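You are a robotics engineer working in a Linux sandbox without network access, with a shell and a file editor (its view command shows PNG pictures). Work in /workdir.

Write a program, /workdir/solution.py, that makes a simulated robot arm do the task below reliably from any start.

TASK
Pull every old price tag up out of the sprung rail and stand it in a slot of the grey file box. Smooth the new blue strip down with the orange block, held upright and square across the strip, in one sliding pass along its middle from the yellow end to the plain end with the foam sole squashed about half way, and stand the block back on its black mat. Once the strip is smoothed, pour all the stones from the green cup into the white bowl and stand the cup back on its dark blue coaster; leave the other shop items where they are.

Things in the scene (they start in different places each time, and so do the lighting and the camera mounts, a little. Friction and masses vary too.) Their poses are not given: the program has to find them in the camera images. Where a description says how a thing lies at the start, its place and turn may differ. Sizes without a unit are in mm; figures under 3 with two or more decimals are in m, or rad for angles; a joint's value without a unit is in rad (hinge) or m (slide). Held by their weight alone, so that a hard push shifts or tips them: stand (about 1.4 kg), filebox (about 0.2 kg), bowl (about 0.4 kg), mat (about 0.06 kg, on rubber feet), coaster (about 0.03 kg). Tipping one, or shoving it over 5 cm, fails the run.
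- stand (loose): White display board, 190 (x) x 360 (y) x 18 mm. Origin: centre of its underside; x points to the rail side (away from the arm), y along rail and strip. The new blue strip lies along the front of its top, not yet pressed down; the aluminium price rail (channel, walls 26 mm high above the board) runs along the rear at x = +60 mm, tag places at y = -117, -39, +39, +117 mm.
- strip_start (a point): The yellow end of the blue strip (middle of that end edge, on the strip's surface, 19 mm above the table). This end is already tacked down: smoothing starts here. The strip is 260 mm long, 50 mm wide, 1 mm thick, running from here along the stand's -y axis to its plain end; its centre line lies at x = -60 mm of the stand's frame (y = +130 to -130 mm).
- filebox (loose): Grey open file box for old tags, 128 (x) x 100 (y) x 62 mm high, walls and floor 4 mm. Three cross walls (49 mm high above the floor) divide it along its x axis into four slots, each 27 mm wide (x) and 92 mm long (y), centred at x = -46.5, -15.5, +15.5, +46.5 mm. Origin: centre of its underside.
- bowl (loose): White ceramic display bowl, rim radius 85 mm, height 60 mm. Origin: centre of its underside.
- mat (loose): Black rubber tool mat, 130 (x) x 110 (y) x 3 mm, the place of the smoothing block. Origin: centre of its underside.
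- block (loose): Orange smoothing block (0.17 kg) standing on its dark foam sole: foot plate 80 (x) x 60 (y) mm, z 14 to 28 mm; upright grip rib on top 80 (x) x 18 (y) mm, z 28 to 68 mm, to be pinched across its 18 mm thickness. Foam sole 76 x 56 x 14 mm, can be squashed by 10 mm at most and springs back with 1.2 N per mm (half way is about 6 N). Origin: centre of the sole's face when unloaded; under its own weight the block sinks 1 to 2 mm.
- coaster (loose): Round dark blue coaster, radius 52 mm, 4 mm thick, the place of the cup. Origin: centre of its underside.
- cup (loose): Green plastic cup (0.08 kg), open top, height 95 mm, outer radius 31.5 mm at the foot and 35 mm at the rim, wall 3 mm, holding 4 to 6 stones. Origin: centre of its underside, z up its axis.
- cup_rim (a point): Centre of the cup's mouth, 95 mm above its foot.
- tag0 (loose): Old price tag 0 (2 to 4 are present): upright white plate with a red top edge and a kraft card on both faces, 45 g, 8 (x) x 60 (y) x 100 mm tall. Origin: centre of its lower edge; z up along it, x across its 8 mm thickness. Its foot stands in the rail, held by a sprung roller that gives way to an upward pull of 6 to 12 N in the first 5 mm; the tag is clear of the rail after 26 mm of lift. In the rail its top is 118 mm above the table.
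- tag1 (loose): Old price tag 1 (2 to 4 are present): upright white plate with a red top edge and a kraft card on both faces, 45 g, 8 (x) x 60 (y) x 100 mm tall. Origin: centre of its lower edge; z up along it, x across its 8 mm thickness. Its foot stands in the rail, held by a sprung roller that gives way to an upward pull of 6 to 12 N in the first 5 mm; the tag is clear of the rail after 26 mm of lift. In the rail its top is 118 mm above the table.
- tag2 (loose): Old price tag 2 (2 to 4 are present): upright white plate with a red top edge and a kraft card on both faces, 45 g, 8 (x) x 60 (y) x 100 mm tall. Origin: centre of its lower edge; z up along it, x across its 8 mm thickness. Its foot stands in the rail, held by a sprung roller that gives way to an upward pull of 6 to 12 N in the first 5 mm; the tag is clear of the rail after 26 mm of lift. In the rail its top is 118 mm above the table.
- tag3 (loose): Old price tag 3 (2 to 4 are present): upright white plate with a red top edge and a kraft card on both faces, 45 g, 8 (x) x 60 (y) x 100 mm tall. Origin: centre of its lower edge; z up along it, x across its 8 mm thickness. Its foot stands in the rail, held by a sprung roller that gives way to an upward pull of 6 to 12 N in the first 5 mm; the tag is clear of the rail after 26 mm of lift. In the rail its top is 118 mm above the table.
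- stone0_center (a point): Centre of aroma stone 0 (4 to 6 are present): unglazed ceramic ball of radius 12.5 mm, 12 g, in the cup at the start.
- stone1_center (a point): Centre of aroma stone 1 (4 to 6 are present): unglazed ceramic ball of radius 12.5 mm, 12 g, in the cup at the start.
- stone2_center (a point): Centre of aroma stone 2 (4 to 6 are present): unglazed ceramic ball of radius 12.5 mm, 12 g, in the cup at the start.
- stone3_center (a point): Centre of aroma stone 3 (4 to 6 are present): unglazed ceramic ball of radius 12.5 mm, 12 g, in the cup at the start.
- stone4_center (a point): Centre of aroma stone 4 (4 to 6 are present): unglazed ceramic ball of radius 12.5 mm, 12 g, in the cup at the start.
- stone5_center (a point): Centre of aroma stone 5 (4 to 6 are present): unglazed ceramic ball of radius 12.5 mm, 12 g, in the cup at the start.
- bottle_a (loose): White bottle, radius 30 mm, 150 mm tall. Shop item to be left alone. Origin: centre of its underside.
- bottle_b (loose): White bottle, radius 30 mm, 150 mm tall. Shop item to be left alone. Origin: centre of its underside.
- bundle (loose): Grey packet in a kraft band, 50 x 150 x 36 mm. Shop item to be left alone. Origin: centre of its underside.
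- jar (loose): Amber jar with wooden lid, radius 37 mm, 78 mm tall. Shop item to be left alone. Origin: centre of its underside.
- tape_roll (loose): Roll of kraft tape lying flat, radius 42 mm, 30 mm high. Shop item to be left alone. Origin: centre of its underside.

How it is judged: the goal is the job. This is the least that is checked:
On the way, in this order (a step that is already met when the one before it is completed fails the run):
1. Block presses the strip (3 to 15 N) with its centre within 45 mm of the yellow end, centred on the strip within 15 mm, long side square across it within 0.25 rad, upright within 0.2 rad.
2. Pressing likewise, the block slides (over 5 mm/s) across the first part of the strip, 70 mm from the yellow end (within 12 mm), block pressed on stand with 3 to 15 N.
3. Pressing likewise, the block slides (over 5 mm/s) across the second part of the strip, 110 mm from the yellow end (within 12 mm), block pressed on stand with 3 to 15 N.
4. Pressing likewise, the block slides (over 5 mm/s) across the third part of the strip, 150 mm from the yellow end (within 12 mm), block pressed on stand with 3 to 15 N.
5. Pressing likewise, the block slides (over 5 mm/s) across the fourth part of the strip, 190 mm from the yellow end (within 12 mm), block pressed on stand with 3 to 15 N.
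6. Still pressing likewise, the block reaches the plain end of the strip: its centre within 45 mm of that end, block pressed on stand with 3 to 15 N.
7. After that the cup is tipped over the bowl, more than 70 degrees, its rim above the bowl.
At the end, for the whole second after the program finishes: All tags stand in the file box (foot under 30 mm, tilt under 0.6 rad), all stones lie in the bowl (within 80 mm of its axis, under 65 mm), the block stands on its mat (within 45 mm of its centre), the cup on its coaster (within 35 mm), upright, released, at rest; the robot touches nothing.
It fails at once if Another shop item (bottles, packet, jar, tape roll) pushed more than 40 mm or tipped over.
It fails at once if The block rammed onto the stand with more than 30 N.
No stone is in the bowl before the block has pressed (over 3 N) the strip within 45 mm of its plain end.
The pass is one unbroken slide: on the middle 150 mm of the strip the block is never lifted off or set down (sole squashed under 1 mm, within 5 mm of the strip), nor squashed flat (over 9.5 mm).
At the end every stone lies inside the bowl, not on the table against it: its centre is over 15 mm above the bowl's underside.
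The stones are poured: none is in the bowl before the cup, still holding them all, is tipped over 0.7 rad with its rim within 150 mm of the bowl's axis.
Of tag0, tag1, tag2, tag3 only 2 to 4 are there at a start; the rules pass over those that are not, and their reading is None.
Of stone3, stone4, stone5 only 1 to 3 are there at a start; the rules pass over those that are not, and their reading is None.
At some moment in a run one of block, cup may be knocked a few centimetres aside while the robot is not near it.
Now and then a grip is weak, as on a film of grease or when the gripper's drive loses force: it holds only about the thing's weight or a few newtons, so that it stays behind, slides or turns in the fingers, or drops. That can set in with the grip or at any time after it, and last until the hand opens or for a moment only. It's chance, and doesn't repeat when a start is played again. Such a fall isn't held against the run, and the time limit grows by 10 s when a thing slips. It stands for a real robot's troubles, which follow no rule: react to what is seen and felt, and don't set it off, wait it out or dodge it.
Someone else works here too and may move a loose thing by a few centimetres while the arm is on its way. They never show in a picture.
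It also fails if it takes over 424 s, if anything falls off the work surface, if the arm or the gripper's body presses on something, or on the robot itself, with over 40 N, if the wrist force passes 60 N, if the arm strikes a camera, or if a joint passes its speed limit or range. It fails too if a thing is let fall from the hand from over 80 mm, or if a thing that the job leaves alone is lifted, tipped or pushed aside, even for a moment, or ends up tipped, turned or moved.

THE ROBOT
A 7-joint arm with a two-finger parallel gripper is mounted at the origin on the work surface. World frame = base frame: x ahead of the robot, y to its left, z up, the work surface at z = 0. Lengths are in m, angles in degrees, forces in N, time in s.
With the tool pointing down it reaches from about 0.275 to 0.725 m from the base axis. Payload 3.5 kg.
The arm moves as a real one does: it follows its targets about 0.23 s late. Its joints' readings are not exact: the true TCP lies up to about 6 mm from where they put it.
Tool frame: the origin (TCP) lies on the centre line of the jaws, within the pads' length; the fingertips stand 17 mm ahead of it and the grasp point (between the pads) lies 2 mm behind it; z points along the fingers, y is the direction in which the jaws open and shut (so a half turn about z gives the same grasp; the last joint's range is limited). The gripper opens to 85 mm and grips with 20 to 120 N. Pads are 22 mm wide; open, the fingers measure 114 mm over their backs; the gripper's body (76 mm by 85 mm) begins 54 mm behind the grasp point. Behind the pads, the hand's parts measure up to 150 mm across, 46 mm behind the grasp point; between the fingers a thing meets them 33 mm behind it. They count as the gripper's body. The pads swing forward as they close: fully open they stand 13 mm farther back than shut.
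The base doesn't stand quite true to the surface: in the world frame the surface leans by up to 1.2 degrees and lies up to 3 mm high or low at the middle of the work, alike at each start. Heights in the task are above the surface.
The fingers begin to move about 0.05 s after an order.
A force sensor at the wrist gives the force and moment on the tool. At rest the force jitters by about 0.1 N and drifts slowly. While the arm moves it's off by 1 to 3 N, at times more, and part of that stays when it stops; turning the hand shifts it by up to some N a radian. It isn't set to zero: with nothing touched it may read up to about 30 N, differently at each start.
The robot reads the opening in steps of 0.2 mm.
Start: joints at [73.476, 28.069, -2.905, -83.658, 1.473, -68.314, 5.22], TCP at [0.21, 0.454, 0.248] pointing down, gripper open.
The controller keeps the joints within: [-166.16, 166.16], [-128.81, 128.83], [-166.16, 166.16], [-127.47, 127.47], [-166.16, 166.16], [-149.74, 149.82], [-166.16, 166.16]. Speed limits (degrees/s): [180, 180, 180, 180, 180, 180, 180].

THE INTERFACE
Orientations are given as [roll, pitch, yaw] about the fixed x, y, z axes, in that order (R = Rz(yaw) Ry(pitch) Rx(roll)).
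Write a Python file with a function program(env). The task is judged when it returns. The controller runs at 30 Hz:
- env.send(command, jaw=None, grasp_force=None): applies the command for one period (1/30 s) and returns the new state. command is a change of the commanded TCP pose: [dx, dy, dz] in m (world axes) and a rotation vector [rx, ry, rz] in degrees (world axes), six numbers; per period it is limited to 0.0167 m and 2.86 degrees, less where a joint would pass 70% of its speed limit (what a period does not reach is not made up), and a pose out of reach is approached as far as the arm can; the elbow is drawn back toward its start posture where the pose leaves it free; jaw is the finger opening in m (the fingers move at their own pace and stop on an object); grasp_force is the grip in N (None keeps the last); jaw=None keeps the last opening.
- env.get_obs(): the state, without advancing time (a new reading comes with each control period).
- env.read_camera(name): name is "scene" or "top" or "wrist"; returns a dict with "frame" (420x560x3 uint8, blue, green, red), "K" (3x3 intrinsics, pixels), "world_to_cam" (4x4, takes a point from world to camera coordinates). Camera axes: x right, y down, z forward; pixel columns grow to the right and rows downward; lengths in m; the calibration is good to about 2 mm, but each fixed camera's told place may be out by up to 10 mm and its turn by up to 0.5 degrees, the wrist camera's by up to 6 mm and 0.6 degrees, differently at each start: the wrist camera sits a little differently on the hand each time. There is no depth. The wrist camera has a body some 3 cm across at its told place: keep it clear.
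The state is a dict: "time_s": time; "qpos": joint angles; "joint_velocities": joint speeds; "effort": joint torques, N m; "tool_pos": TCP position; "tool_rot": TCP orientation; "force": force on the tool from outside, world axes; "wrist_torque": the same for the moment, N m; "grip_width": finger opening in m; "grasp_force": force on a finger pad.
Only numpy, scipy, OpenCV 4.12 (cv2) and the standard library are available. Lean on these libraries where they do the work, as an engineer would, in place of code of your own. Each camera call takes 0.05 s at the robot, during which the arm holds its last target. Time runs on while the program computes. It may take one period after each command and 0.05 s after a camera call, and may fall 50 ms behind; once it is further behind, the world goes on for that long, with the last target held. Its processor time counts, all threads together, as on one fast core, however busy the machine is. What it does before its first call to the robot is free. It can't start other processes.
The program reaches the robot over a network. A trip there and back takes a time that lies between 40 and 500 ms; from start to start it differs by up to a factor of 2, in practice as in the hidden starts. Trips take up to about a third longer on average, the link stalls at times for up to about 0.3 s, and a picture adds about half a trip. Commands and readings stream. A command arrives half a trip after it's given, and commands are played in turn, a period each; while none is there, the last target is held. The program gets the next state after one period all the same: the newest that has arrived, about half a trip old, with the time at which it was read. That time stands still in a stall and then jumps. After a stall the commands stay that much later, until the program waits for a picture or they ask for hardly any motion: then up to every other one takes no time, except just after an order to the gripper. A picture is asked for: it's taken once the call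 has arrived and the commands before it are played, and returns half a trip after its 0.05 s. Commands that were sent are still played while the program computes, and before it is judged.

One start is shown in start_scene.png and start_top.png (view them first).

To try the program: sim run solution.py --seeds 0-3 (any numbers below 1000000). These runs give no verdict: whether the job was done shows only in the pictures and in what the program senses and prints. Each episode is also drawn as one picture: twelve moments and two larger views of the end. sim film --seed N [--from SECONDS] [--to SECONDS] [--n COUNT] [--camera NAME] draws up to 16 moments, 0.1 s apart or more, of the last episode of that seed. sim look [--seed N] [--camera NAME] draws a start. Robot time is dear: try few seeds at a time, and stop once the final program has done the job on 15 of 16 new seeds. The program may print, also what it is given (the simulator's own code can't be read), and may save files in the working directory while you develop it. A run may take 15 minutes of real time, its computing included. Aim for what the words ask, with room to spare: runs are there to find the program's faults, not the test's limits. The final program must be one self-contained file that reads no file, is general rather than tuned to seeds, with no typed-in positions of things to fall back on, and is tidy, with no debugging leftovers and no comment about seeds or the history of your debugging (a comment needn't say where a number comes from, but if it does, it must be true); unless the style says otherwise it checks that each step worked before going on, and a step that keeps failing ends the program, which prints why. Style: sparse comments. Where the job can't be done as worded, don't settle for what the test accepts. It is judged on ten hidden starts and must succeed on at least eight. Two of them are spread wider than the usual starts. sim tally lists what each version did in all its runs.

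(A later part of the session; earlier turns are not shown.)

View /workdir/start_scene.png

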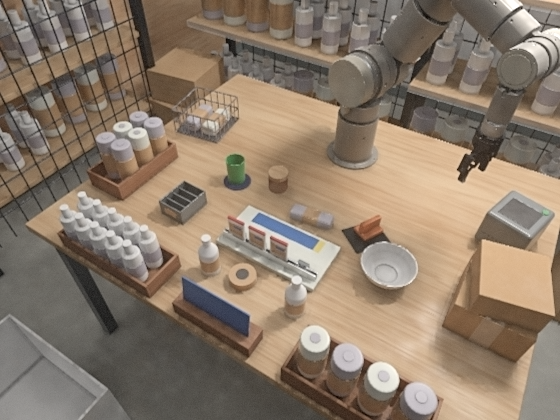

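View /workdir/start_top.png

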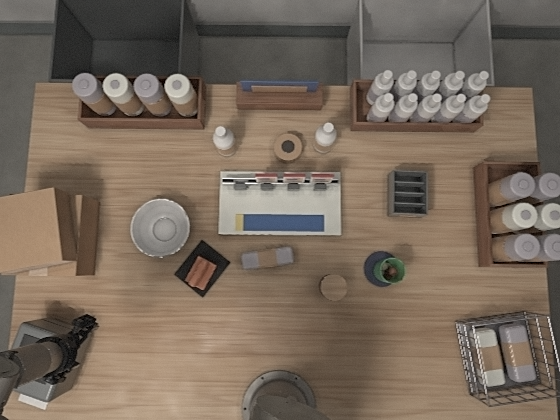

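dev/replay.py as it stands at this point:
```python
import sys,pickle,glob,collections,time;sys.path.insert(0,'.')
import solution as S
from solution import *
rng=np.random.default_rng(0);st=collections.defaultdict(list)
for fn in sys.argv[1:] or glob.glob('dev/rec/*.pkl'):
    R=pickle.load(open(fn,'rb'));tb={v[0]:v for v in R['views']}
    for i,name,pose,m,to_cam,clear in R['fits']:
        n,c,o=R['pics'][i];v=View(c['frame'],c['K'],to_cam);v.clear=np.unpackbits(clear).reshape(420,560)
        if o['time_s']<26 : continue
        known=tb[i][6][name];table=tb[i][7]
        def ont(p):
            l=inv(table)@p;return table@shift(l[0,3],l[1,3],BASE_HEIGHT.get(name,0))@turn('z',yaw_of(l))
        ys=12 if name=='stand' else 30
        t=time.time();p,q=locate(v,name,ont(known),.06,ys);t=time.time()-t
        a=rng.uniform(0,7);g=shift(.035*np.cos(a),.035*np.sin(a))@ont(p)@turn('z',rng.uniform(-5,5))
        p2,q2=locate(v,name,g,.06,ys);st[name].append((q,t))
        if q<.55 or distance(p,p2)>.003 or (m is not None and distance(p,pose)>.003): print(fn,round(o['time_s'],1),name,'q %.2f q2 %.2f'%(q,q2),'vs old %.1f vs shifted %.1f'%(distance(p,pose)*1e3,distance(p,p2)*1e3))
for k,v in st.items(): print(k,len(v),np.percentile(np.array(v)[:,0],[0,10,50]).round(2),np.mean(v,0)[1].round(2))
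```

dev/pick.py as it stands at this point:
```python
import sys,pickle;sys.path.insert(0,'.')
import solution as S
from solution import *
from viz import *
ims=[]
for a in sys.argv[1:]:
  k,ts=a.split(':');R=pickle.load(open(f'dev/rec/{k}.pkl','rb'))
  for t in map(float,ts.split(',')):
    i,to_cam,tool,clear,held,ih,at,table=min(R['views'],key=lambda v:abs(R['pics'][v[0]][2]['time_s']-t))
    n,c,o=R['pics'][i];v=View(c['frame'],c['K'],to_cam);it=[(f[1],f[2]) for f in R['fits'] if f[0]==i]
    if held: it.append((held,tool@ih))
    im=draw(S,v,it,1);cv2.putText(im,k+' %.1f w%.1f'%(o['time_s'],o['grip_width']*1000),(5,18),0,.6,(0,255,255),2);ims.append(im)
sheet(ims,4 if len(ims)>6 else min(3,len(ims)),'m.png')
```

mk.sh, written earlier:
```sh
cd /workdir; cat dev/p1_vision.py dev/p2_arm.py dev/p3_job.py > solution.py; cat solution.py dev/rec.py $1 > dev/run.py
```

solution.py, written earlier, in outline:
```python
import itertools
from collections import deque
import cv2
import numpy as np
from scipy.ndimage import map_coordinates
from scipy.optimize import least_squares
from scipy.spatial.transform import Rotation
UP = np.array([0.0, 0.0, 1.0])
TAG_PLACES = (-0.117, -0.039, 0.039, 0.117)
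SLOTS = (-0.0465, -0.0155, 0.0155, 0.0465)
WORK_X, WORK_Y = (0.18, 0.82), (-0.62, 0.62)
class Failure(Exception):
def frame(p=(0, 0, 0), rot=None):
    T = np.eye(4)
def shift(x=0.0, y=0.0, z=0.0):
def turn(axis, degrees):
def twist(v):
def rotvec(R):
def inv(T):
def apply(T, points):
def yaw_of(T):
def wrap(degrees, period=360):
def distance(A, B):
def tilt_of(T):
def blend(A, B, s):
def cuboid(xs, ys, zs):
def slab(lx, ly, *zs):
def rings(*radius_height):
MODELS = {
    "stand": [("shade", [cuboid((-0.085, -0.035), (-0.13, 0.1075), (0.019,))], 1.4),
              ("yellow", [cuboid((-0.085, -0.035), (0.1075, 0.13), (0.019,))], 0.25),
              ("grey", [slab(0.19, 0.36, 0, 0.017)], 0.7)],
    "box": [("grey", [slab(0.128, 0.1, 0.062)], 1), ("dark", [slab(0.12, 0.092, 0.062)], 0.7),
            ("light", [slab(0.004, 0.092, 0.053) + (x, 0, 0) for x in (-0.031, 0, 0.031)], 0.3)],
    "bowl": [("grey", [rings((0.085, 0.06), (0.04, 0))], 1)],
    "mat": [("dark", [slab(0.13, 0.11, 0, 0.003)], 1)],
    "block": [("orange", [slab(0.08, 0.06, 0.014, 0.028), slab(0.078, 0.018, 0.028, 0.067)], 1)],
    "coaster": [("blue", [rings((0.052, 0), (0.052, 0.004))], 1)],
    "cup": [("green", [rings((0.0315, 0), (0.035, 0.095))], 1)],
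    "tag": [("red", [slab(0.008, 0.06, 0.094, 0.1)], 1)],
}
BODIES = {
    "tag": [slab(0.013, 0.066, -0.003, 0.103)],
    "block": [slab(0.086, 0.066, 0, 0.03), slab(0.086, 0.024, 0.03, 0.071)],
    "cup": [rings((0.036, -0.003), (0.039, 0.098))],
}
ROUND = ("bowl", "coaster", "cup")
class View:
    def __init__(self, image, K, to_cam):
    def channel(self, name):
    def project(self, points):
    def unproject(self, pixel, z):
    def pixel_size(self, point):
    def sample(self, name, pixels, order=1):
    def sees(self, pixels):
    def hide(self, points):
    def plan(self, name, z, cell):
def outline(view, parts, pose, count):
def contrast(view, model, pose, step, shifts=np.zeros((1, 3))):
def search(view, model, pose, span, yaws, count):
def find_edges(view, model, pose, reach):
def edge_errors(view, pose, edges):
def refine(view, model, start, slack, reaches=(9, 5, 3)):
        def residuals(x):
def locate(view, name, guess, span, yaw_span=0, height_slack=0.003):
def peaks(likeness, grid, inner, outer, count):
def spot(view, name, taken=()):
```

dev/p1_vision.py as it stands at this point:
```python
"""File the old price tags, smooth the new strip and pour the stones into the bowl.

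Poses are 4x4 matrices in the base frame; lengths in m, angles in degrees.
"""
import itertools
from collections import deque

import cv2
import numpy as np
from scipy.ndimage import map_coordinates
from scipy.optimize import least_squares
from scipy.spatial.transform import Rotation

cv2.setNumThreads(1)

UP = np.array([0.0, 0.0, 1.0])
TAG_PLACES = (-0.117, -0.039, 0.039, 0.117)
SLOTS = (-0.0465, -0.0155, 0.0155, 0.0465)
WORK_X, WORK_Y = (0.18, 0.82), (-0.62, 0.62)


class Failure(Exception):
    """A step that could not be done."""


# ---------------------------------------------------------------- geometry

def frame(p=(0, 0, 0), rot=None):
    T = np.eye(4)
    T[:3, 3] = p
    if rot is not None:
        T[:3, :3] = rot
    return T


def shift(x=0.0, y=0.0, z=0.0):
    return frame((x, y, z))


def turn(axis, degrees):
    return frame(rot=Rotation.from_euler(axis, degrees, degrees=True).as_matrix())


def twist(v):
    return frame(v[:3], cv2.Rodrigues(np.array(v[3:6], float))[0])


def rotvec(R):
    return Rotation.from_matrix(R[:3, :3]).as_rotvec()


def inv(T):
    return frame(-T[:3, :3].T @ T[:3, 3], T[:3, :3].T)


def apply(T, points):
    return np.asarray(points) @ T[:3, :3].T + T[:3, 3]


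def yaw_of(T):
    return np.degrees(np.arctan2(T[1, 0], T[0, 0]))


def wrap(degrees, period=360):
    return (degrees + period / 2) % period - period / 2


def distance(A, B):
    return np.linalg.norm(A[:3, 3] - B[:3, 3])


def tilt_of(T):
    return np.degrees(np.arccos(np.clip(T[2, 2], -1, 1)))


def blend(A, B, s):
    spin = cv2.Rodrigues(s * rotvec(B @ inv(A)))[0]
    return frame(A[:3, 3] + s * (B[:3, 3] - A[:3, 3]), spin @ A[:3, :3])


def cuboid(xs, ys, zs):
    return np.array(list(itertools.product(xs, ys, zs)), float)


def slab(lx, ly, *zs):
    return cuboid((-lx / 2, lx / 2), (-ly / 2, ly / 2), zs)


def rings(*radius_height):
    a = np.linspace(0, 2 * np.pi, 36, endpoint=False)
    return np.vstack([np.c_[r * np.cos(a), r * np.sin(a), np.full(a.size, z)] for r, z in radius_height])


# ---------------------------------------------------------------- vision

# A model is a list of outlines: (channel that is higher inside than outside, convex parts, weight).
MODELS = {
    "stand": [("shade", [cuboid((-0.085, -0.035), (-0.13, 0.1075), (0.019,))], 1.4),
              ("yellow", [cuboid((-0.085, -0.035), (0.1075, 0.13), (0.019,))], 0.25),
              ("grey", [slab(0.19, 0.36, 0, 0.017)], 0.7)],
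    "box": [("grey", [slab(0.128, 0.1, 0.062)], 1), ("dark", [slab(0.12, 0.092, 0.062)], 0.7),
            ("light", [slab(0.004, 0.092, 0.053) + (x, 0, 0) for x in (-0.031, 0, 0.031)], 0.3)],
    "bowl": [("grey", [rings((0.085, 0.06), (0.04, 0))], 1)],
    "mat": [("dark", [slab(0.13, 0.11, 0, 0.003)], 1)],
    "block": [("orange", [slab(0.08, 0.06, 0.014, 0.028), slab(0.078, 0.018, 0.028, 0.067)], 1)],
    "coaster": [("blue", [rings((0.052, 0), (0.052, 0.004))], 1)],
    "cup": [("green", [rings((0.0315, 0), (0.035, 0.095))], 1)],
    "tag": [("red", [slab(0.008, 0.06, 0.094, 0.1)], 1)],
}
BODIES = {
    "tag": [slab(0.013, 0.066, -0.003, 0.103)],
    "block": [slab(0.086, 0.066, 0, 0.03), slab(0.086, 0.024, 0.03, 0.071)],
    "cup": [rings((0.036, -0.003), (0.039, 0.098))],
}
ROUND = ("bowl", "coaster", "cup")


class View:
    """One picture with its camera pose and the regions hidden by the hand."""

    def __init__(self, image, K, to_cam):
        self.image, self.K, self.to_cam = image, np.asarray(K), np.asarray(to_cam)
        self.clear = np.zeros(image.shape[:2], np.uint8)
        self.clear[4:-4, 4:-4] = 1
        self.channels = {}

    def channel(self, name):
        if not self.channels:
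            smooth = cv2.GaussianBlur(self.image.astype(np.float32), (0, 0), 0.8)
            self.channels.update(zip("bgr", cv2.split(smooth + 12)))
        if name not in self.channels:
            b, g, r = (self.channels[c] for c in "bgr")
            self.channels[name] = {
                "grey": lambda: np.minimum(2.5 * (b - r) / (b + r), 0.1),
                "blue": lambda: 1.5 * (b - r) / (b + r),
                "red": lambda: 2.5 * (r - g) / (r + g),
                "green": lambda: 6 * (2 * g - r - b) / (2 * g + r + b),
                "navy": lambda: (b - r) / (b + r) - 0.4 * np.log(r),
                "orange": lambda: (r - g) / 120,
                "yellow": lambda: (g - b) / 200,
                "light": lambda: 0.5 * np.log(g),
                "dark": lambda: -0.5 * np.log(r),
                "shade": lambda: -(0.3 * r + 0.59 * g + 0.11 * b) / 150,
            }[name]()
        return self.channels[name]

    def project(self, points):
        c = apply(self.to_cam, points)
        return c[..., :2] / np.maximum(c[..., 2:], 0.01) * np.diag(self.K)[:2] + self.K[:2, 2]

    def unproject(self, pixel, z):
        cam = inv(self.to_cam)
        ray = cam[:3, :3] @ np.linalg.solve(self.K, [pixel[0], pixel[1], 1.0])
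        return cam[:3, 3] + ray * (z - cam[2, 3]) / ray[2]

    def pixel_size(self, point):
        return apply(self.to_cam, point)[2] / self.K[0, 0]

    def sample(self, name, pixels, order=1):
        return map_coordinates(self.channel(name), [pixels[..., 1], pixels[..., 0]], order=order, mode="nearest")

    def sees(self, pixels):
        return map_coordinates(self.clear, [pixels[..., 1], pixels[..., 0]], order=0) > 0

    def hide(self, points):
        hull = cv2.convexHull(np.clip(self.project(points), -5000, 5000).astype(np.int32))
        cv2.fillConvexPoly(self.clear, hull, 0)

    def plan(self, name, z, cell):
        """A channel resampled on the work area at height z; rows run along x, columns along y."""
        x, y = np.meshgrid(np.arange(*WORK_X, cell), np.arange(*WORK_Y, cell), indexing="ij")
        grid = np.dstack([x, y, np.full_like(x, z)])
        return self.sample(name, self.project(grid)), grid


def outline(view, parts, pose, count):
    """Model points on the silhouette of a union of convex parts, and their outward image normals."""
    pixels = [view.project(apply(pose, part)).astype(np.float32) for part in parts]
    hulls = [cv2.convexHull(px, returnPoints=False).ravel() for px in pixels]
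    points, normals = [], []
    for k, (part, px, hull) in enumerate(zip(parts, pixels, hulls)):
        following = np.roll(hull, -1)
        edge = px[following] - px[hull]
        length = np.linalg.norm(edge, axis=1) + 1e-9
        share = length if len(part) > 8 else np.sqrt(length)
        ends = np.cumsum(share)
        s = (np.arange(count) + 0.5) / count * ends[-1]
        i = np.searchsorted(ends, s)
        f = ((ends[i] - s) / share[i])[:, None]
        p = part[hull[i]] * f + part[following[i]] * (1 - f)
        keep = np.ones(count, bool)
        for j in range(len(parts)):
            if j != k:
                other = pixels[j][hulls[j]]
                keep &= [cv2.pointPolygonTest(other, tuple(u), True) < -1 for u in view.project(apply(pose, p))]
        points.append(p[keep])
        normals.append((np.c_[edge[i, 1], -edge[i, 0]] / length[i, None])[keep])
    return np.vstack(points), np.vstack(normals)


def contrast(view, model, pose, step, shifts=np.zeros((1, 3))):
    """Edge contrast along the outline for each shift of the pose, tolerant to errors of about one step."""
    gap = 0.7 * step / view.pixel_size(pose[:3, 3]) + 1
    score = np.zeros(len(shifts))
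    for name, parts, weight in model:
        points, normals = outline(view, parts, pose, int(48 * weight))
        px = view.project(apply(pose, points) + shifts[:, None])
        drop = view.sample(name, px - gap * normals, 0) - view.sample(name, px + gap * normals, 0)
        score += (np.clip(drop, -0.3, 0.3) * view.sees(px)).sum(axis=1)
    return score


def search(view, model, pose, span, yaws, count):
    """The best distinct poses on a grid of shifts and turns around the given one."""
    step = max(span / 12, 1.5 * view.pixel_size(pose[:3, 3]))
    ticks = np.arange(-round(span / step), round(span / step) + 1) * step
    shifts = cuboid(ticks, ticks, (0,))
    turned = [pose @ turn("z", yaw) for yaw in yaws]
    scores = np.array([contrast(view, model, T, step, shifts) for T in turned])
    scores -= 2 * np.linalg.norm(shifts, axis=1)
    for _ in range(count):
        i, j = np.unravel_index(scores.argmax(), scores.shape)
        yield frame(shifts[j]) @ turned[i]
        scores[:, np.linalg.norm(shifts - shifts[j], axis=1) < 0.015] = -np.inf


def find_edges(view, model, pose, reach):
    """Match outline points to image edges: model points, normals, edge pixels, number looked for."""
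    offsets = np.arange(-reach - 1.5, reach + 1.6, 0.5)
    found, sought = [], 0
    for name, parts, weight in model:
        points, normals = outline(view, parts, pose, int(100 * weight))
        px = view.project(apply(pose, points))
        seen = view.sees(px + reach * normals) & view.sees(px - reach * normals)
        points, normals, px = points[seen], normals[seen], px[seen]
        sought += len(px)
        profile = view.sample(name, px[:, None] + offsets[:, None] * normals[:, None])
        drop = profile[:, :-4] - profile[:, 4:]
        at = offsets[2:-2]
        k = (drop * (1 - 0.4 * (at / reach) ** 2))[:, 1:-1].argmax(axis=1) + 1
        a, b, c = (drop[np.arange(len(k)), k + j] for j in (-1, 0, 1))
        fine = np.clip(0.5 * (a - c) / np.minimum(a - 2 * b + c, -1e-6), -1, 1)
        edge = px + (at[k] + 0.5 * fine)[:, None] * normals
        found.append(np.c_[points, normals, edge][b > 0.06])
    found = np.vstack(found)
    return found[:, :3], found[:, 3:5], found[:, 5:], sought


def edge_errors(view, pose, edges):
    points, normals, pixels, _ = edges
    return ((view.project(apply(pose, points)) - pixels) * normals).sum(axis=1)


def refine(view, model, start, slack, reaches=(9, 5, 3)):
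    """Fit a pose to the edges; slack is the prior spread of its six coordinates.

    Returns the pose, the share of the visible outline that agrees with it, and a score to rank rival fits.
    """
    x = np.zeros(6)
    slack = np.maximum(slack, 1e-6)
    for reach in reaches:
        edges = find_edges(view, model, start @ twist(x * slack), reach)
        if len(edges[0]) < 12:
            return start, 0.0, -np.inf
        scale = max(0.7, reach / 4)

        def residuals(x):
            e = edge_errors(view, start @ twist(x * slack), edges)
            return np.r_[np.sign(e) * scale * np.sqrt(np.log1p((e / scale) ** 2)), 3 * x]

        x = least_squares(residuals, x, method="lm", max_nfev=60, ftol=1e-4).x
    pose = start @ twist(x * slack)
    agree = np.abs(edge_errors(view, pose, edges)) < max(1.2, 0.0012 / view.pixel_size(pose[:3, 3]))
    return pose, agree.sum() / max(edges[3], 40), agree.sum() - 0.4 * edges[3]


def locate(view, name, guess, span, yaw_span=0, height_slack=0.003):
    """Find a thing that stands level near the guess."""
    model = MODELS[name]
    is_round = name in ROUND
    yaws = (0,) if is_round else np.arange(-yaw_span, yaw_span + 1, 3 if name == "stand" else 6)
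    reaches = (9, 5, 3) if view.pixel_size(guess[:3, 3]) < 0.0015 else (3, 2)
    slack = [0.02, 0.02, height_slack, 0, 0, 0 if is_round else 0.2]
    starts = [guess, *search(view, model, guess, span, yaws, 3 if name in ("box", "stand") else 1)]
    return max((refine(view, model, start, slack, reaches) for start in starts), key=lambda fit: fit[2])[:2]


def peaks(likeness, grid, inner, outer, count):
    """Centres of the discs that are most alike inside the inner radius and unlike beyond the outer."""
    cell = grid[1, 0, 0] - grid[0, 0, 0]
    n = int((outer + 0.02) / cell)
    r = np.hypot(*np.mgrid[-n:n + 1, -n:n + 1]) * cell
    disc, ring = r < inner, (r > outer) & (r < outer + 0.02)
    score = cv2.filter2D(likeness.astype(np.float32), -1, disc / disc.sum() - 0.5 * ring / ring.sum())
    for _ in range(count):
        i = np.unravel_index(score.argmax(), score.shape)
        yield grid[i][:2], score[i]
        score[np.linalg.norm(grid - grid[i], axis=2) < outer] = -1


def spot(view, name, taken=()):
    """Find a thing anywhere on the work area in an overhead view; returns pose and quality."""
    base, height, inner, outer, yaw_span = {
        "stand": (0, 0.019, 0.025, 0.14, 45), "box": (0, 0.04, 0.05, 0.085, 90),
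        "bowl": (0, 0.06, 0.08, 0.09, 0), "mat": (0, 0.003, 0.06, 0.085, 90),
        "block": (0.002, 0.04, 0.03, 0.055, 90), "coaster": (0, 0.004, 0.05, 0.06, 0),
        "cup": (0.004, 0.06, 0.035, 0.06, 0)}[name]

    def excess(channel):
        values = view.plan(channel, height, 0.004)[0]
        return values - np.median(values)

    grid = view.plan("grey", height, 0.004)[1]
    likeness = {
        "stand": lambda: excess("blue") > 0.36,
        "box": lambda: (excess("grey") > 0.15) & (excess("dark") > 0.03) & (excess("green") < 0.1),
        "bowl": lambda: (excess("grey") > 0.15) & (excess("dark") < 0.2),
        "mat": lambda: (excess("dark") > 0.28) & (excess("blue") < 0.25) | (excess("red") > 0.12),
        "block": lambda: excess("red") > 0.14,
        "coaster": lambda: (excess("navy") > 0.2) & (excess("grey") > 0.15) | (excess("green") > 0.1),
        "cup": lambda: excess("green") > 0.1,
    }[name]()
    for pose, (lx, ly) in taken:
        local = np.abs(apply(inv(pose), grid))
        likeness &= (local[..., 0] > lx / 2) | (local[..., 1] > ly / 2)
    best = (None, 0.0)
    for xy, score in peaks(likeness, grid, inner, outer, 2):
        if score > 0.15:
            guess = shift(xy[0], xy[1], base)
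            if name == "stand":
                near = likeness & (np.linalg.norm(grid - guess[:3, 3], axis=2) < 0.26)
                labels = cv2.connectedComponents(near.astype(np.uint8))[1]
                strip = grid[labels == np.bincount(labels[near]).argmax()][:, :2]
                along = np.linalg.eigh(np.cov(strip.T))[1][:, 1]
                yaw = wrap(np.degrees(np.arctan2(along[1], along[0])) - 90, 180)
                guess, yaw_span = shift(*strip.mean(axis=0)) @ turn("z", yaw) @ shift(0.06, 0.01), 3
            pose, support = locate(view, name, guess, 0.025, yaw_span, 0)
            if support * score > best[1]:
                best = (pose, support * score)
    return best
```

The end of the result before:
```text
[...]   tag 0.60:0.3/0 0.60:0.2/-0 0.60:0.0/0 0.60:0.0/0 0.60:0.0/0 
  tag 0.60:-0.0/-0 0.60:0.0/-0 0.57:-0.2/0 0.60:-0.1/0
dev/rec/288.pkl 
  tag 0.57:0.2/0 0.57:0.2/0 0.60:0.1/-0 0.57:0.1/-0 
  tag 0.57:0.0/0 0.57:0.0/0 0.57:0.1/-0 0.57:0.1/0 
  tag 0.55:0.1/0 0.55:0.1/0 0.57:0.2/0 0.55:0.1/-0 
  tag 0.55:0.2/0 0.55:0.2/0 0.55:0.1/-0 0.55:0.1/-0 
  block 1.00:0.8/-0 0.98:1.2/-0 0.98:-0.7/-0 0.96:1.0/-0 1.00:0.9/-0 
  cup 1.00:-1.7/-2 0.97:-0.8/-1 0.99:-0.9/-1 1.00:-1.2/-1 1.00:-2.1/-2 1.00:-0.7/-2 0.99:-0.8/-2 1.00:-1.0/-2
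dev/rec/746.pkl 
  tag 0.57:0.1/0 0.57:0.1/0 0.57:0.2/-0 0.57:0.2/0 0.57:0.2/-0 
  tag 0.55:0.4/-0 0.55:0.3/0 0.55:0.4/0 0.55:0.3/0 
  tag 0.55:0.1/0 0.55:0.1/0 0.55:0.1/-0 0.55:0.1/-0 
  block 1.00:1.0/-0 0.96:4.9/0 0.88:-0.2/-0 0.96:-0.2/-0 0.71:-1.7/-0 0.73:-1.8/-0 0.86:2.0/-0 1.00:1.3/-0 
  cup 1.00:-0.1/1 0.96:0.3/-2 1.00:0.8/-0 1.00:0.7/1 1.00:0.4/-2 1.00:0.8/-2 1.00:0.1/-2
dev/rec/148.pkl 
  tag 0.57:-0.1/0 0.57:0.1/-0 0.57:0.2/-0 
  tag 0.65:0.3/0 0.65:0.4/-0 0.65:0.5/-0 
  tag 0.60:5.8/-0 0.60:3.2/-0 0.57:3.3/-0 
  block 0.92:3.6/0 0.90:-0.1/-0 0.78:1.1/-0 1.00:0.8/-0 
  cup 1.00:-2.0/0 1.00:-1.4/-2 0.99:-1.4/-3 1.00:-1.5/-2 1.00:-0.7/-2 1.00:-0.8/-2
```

```bash
cd /workdir; python3 - <<'E'
import pickle,cv2,numpy as np,sys
sys.path.insert(0,'.');sys.path.insert(0,'dev')
from solution import *
ims=[]
for k,ts in (('396',(67,70,78.1,103)),('148',(88.8,90.9)),('288',(60,))):
    R=pickle.load(open(f'dev/rec/{k}.pkl','rb'))
    for t in ts:
        n,c,o=min(R['pics'],key=lambda p:abs(p[2]['time_s']-t));v=View(c['frame'],c['K'],np.eye(4))
        a=c['frame'][190:290,295:360];b=cv2.applyColorMap(np.clip(v.channel('red')[190:290,295:360]*250,0,255).astype(np.uint8),cv2.COLORMAP_TURBO)
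        ims.append(cv2.resize(np.vstack([a,b]),None,fx=4,fy=4,interpolation=cv2.INTER_NEAREST))
cv2.imwrite('m.png',np.hstack(ims))
E
```

View /workdir/m.png

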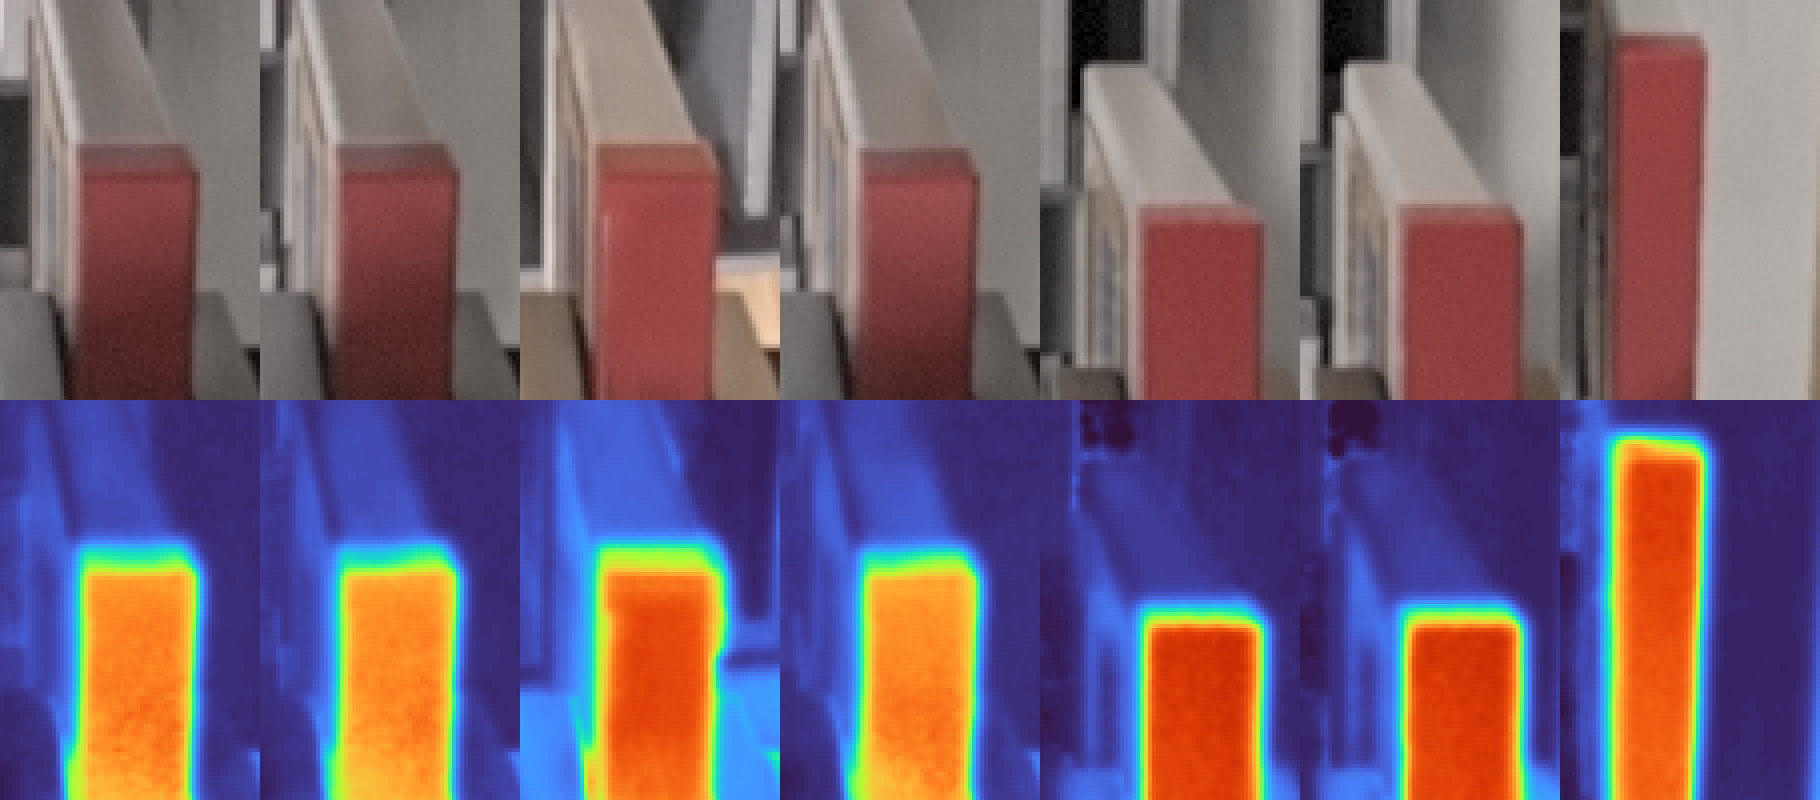

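```bash
cd /workdir; python3 - <<'E'
s=open('dev/p1_vision.py').read()
s=s.replace('''                "orange": lambda''','''                "reddish": lambda: np.minimum(self.channel("red"), 0.38),
                "orange": lambda''')
s=s.replace('''    return max((refine(view, model, start, slack, reaches) for start in starts), key=lambda fit: fit[2])[:2]''','''    fits = [refine(view, model, start, slack, reaches) for start in starts]
    if name in ("box", "stand"):
        best = max(fits, key=lambda fit: fit[2])[0]
        best = shift(z=guess[2, 3] - best[2, 3]) @ best
        fits.append(refine(view, model, next(search(view, model, best, 0.012, (-2, 0, 2), 1)), slack, reaches[1:]))
    return max(fits, key=lambda fit: fit[2])[:2]''')
open('dev/p1_vision.py','w').write(s)
E
cat > dev/hook_tag.py <<'E'
HS = {}
def HOOK(e, k):
    j = JOB[0]; o = e.get_obs()
    if j.held == 'tag' and o['tool_pos'][2] > .2:
        HS['n'] = HS.get('n', 0) + 1
        if HS['n'] in (25, 65): HS['open'] = 8
    if HS.get('open', 0) > 0:
        HS['open'] -= 1; return dict(jaw=0.012 if HS['open'] else 0.0)
    return k
def _run(self):
    self.survey(); self.table = self.at['stand']
    for y in self.tags_in_rail()[:2]:
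        try: self.stow_tag(0, self.pull_tag(y, 0))
        except Slip as s:
            p = [o for o in REC['log'] if o['grip_width'] > .005][-1]['tool_pos']; print(s, p)
            self.let_go(.085, 0.0)
            for z, h in ((.25, 0), (.15, 0)):
                self.arm.travel(drawn_in(shift(p[0], p[1], z) @ turn('z', h) @ DOWN)); self.look()
Job.run = _run
E
sh dev/mk.sh dev/hook_tag.py; python3 dev/replay.py; sim run dev/run.py --seeds 5
```

```text
dev/rec/396.pkl 146.4 box q 0.51 q2 0.50 vs old 1.6 vs shifted 0.1
dev/rec/396.pkl 151.7 box q 0.52 q2 0.50 vs old 0.5 vs shifted 0.3
dev/rec/396.pkl 266.5 coaster q 0.42 q2 0.42 vs old 12.9 vs shifted 0.1
dev/rec/396.pkl 267.2 coaster q 0.42 q2 0.42 vs old 12.9 vs shifted 0.2
dev/rec/175.pkl 95.7 stand q 0.97 q2 0.97 vs old 49.6 vs shifted 0.1
dev/rec/175.pkl 101.5 stand q 0.98 q2 0.98 vs old 55.5 vs shifted 0.1
dev/rec/175.pkl 107.5 stand q 0.98 q2 0.98 vs old 55.6 vs shifted 0.0
dev/rec/746.pkl 124.2 stand q 0.80 q2 0.50 vs old 0.7 vs shifted 33.8
dev/rec/148.pkl 214.9 cup q 0.95 q2 0.67 vs old 2.8 vs shifted 3.6
stand 40 [0.57 0.72 0.98] 0.19
box 37 [0.51 0.6  0.79] 0.26
block 8 [0.94 0.95 0.95] 0.09
mat 8 [0.95 0.97 1.  ] 0.08
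cup 13 [0.83 0.92 0.95] 0.03
bowl 9 [0.6  0.76 0.93] 0.02
coaster 10 [0.42 0.42 0.84] 0.02
seed 5: ran (51.18 s, 1.23 s of it while the program computed)
  peaks (forces smoothed over 0.04 s; joint_speed as a share of its limit): {'wrist_N': 6.78, 'joint_speed': 0.34}
  printed:
          grip 18 tag 0.6 [0.  0.2 2.6] [ 0. -0.  0.]
    the tag fell out of the hand [0.55414483 0.13290989 0.21761554]
    the tag fell out of the hand [0.58390719 0.12356388 0.21753046]
      49.7 s  done
    weak [] lag 0.55 qmax [73. 51. 23. 99. 13. 79. 84.] qmin4 59.0
    rec 000
seed 5 drawn, picture: /workdir/pics/film_9_5.png
1 run
```

```bash
cd /workdir; python3 dev/pick.py 000:27,29.5,47,49.7
```

View /workdir/m.png

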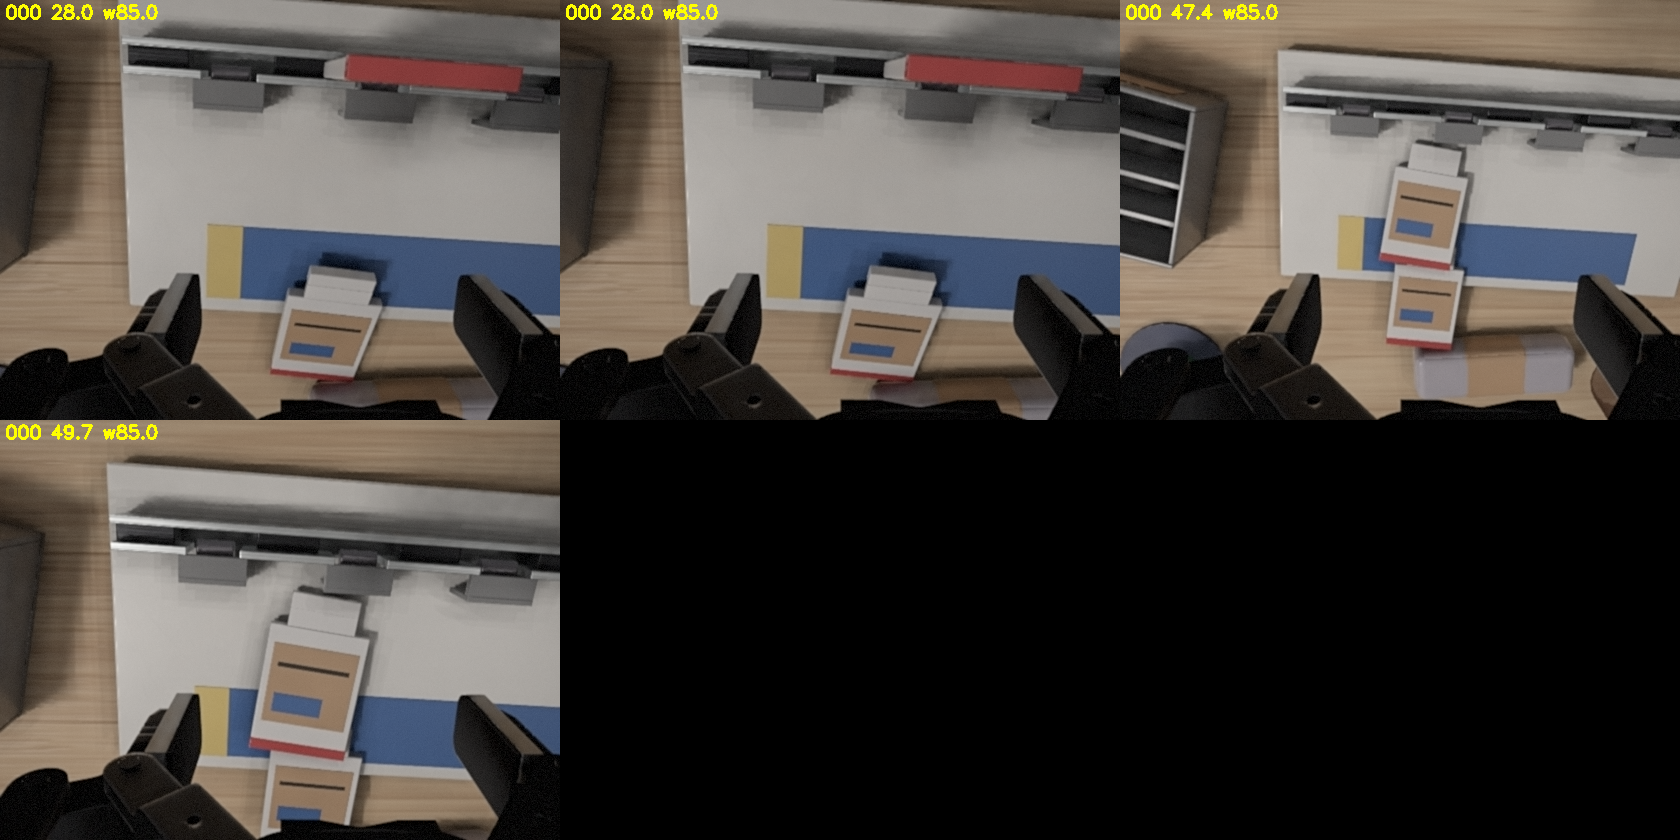

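```bash
cd /workdir; python3 - <<'E'
import pickle,cv2,numpy as np,sys
sys.path.insert(0,'.');sys.path.insert(0,'dev')
from solution import *
ims=[]
def rect(v,P,x):
    y,z=np.meshgrid(np.arange(-.04,.04,.000125),np.arange(.11,-.01,-.000125))
    px=v.project(apply(P,np.dstack([np.full_like(y,x),y,z]))).astype(np.float32)
    im=cv2.remap(v.image,px[...,0],px[...,1],cv2.INTER_CUBIC)
    for k in range(0,120,10):cv2.line(im,(0,k*8),(640,k*8),(0,255,0) ,1);cv2.putText(im,str(110-k),(0,k*8-2),0,.5,(0,255,255))
    for k in range(0,80,10):cv2.line(im,(k*8,0),(k*8,960),(0,255,0),1)
    return im
R=pickle.load(open('dev/rec/000.pkl','rb'));n,c,o=R['pics'][-1];v=View(c['frame'],c['K'],c['world_to_cam'])
cv2.imwrite('m2.png',cv2.resize(c['frame'][160:350,230:390],None,fx=5,fy=5,interpolation=cv2.INTER_CUBIC))
for fn in ('dev/probe2_593.pkl','dev/probe2_608.pkl'):
    log,pics,r=pickle.load(open(fn,'rb'));c=pics[4][1];v=View(c['frame'],c['K'],c['world_to_cam'])
    p=locate(v,'stand',r['stand'],.03,6)[0];p=refine(v,MODELS['stand'],p,[.01]*3+[.03]*3,(4,3))[0]
    t=refine(v,MODELS['tag'],p@shift(.06,-.039,.018),(.003,.006,.001,0,0,.01))[0]
    ims.append(rect(v,t,-.004))
cv2.imwrite('m.png',np.hstack(ims))
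E
```

View /workdir/m.png

View /workdir/m2.png

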